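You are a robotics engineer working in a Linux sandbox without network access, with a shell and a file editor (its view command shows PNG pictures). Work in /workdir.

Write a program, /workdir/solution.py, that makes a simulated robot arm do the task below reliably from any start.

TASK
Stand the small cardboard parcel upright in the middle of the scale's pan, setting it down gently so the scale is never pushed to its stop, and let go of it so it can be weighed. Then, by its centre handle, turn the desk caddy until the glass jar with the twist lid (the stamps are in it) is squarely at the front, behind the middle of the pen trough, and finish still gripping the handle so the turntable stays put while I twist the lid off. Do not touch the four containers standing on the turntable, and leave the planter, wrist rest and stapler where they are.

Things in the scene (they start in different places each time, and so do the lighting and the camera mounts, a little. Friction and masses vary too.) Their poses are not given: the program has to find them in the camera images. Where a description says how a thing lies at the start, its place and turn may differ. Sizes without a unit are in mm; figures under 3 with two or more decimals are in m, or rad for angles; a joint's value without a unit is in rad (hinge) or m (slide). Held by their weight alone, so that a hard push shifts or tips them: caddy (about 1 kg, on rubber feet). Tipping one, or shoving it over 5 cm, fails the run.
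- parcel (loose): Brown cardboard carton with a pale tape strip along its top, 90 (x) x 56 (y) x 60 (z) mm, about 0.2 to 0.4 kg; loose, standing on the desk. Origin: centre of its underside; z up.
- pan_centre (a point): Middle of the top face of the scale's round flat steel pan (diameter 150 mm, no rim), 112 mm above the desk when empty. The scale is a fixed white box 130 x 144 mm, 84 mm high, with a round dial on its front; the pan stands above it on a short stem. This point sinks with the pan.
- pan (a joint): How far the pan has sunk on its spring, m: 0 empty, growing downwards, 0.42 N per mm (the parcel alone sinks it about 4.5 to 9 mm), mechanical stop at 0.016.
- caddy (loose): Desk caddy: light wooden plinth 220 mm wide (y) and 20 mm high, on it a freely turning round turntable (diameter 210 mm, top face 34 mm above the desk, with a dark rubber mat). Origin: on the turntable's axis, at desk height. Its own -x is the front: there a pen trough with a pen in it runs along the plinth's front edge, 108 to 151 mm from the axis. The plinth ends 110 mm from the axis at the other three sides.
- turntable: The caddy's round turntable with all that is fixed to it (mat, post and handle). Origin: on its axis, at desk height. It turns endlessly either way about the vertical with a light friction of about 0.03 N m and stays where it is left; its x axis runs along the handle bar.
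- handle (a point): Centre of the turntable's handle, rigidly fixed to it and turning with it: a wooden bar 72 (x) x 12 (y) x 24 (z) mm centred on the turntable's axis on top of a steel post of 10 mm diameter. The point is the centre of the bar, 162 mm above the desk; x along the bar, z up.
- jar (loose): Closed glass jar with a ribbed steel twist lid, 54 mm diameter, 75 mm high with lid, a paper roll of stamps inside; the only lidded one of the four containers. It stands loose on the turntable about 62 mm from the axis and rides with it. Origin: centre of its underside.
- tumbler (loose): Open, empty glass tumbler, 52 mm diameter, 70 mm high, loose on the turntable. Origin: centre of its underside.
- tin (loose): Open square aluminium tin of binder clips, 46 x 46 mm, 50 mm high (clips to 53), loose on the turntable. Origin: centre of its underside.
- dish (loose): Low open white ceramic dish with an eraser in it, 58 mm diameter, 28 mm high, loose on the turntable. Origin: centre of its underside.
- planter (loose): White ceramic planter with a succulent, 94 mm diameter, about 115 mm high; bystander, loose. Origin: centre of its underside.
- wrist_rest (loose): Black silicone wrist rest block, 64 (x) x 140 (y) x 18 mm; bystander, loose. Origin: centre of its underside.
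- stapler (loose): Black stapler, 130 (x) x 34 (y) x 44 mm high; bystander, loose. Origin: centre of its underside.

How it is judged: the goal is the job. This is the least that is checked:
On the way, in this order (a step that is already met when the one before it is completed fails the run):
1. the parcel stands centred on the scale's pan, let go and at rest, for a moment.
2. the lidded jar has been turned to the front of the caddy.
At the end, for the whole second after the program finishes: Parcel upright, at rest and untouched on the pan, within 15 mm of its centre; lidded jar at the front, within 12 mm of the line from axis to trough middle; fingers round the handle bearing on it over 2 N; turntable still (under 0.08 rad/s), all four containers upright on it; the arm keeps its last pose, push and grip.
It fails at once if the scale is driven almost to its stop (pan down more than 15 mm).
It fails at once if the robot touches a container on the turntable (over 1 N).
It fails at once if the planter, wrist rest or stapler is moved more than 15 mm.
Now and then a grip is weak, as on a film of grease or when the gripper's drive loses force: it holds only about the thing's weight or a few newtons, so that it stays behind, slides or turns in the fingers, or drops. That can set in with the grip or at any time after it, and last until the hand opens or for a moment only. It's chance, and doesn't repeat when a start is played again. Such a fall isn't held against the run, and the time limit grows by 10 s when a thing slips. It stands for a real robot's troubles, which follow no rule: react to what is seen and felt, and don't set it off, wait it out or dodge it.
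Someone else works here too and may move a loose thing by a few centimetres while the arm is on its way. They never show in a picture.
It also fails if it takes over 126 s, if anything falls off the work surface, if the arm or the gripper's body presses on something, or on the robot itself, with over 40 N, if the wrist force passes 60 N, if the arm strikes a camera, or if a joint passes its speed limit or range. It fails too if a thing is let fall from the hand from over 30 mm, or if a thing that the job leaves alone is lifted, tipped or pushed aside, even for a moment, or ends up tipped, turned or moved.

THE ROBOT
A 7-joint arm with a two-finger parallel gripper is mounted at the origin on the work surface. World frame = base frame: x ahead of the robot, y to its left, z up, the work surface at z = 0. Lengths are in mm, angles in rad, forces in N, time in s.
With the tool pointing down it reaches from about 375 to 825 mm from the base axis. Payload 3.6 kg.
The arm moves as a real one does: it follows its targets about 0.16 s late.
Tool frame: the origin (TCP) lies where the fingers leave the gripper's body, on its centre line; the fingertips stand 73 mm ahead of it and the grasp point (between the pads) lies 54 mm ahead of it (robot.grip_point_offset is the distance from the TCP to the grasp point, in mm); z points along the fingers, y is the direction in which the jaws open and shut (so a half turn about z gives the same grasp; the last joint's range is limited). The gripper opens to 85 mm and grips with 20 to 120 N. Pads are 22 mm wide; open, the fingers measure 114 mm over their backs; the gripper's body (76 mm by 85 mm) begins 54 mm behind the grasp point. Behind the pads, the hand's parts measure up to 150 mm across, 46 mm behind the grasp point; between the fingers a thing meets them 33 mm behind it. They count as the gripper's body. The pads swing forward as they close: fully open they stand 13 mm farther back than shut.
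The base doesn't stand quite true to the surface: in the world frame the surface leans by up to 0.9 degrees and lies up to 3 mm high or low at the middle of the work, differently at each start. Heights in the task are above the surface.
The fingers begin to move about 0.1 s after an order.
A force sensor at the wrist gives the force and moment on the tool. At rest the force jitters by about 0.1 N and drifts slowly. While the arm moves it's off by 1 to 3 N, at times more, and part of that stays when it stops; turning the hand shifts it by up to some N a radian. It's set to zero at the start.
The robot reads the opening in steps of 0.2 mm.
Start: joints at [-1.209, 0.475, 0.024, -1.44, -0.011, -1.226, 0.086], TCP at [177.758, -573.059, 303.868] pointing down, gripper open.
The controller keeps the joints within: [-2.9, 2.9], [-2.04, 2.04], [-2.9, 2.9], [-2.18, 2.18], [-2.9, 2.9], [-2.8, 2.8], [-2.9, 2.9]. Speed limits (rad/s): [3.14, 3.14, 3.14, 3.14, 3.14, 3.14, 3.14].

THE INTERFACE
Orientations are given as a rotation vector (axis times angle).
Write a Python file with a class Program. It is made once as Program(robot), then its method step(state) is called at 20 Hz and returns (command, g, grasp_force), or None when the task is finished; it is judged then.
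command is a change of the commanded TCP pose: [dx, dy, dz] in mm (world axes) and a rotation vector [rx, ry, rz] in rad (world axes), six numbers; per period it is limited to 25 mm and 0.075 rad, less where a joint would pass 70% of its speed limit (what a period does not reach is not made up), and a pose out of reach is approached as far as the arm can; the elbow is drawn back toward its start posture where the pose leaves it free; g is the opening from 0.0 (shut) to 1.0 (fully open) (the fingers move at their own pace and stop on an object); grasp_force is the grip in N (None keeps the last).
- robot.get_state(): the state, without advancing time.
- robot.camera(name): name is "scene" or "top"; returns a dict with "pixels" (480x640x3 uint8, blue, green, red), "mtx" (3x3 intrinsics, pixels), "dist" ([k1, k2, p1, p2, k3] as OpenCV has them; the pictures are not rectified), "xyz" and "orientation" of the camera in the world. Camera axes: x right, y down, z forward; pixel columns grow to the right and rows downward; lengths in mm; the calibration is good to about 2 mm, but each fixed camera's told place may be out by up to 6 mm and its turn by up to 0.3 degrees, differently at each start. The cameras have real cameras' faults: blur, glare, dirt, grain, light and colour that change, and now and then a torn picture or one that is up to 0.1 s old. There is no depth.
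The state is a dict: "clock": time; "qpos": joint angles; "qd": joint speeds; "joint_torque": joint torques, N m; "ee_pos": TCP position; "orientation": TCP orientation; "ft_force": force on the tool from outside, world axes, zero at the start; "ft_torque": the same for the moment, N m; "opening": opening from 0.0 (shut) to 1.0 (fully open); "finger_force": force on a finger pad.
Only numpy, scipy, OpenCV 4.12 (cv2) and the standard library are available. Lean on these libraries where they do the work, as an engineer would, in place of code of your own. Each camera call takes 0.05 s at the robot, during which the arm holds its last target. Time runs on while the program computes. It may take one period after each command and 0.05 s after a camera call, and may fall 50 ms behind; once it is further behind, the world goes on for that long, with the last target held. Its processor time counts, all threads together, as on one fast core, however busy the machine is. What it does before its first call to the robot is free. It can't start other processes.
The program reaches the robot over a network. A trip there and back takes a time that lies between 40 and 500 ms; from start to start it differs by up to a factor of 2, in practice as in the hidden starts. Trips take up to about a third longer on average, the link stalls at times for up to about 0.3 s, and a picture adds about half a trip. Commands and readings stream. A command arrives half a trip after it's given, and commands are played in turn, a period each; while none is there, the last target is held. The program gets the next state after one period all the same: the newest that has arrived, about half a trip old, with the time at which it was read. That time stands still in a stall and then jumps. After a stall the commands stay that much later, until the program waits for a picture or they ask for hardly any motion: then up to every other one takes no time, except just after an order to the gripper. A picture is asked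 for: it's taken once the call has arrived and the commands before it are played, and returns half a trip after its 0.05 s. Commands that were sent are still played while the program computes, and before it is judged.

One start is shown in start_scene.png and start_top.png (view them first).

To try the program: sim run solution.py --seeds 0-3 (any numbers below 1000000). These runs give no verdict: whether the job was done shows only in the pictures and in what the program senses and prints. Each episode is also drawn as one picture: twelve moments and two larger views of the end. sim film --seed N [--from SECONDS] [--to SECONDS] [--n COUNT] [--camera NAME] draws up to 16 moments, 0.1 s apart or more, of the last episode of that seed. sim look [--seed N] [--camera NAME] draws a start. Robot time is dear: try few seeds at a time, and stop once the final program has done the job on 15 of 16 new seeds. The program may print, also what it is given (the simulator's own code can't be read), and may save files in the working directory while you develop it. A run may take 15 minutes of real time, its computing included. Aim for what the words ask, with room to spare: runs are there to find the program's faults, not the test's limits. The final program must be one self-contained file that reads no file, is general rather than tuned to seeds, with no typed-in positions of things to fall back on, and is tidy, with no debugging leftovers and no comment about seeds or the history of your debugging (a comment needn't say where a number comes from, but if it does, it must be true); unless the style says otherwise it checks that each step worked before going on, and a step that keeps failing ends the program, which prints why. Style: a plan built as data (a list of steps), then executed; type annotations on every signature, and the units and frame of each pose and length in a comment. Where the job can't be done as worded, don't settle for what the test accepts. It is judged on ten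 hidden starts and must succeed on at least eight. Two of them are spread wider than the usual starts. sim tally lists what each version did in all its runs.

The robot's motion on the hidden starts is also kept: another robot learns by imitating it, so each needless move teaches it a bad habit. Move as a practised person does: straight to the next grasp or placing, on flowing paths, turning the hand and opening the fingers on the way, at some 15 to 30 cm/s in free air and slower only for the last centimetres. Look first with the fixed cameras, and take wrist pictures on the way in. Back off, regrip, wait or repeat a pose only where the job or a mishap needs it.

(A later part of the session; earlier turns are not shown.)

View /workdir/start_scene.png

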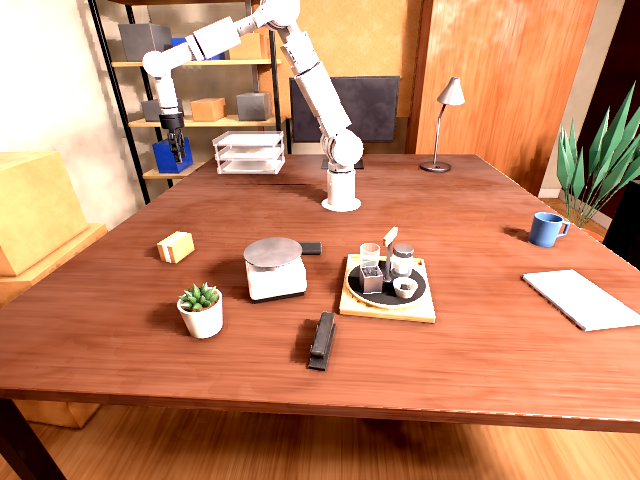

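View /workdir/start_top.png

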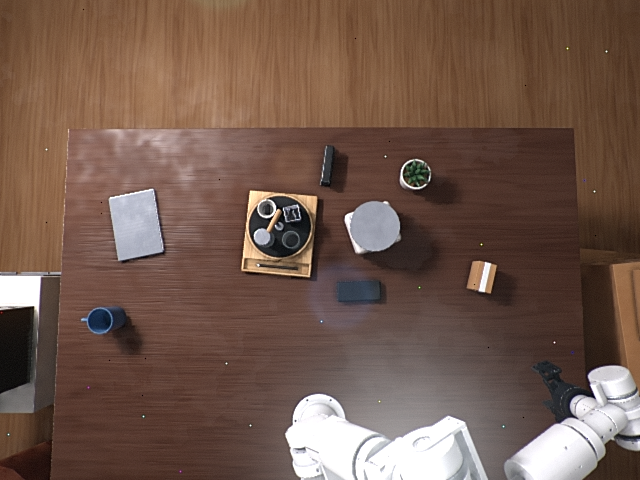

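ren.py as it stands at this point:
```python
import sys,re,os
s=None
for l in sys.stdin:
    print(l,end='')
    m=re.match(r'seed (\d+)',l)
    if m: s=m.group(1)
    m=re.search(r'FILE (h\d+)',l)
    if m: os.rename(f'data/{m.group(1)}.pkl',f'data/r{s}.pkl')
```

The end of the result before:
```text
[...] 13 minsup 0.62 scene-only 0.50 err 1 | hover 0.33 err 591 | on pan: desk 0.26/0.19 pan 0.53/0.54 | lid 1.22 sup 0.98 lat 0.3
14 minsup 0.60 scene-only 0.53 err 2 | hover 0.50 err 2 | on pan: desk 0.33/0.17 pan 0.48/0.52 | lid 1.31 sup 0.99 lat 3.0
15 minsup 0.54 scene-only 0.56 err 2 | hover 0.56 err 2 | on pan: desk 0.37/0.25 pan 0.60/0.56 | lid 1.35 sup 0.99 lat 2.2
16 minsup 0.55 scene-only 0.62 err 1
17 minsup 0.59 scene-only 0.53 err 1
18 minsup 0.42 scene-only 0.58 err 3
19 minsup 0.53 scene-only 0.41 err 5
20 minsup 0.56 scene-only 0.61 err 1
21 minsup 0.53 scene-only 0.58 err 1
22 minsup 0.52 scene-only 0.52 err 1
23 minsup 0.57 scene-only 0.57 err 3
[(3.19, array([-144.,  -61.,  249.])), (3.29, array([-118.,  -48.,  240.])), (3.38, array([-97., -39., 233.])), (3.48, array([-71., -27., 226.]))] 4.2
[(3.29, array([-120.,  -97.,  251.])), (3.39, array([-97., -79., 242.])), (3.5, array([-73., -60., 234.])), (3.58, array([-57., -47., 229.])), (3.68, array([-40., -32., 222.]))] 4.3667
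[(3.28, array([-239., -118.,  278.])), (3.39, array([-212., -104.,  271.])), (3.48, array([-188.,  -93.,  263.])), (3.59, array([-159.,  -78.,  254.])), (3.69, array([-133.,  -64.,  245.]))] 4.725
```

```bash
cd /workdir; cat > inj.py <<'E'

_Base = Program
class Program(_Base):
    n = 0; done = False
    def step(s, st):
        global WRIST_LIMIT
        j = s.job
        if j is not None and not s.done:
            if MODE == 'handle' and s.current == 'turn the caddy':
                s.n += 1
                if s.n > 18: st = dict(st, finger_force=2.0)
            if MODE == 'handle' and s.current == 'ease the grip': s.done = True
            if MODE == 'slid' and s.current == 'carry the parcel' and not s.n:
                s.n = 1; j.hold[1] -= 17; j.hold[0] += 14
        if MODE == 'wrist': WRIST_LIMIT = 1.1
        out = _Base.step(s, st)
        if MODE == 'stay' and out is not None and not s.done:
            if s.current == 'carry the parcel':
                s.n += 1
                if s.n < 16: out = (out[0], 0.72, out[2])
            elif s.n: s.done = True
        return out
E
i=16; for m in stay slid handle wrist; do (cat vis.py mot.py; echo "MODE='$m'"; cat inj.py logw.py) > dev_$m.py; sim run dev_$m.py --seeds $i | python3 ren.py | grep -v 'FILE\|printed'; i=$((i+1)); done; python3 plot.py fgv 16 17 18 19
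```

View /workdir/pics/p.png

```text
seed 16: ran (24.73 s, 1.27 s of it while the program computed)
  peaks (forces smoothed over 0.04 s; joint_speed as a share of its limit): {'wrist_N': 23.28, 'joint_speed': 0.37}; upsets: ['parcel was moved 20 mm at 3.0 s']
    DBG reach 0.60 [19.4 -3.9 -0. ]
    7.3 s, could not carry the parcel: the parcel has slipped out of the hand
    DBG seek [(array([ 506.        , -422.        ,    2.87979327]), 0.5825527608394623, 0.0), (array([ 638.81441131, -136.99653642,   -1.43989663]), 0.22710347175598145, 105.0)]
    DBG reach 0.61 [0. 0. 0.]
    DBG parcel 0.62 [-0.4 -1.6]
    DBG lid 1.29 0.99 1.1 shift [ 0.1 -0. ] -0.5
    Done: the parcel is on the scale, the jar is at the front and the handle is held.
seed 16 drawn, picture: /workdir/pics/film_41_16.png
1 run
seed 17: ran (21.92 s, 0.97 s of it while the program computed)
  peaks (forces smoothed over 0.04 s; joint_speed as a share of its limit): {'wrist_N': 24.22, 'joint_speed': 0.44}
    DBG reach 0.56 [0. 0. 0.]
    DBG parcel 0.59 [2.8 0.1]
    DBG lid 1.03 0.86 1.9 shift [1.  0.6] -0.8
    Done: the parcel is on the scale, the jar is at the front and the handle is held.
seed 17 drawn, picture: /workdir/pics/film_42_17.png
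1 run
seed 18: ran (18.13 s, 0.69 s of it while the program computed)
  peaks (forces smoothed over 0.04 s; joint_speed as a share of its limit): {'wrist_N': 9.95, 'joint_speed': 0.37}; upsets: ['parcel was moved 35 mm at 3.3 s']
    DBG reach 0.62 [29.5 16.1  0. ]
    DBG parcel 0.69 [-1.8 -1.1]
    DBG lid 1.34 0.97 2.2 shift [-0.1 -0. ] 0.05
    Done: the parcel is on the scale, the jar is at the front and the handle is held.
seed 18 drawn, picture: /workdir/pics/film_43_18.png
1 run
seed 19: ran (41.71 s, 1.12 s of it while the program computed)
  peaks (forces smoothed over 0.04 s; joint_speed as a share of its limit): {'wrist_N': 24.6, 'joint_speed': 0.45}
    4.2 s, could not reach for the parcel: the parcel is not seen where it was
    DBG seek [(array([ 5.62000000e+02, -3.85000000e+02,  1.74532925e-01]), 0.49671241641044617, 0.0), (array([541.58258672, -89.49899235,   1.43989663]), 0.17269282042980194, 105.0)]
    DBG reach 0.32 [0. 0. 0.]
    DBG parcel 0.59 [-0.8  0.2]
    25.3 s, could not finish the turn within the wrist's range: the jar is 159 mm from the front
    DBG parcel 0.62 [-0.5  0.3]
    30.6 s, could not finish the turn within the wrist's range: the jar is 161 mm from the front
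    DBG parcel 0.61 [-0.8  0.3]
    35.3 s, could not finish the turn within the wrist's range: the jar is 161 mm from the front
    DBG parcel 0.62 [-0.7  0.2]
    39.9 s, could not finish the turn within the wrist's range: the jar is 161 mm from the front
    Stopped: 'finish the turn within the wrist's range' failed 4 times.
seed 19 drawn, picture: /workdir/pics/film_44_19.png
1 run
```

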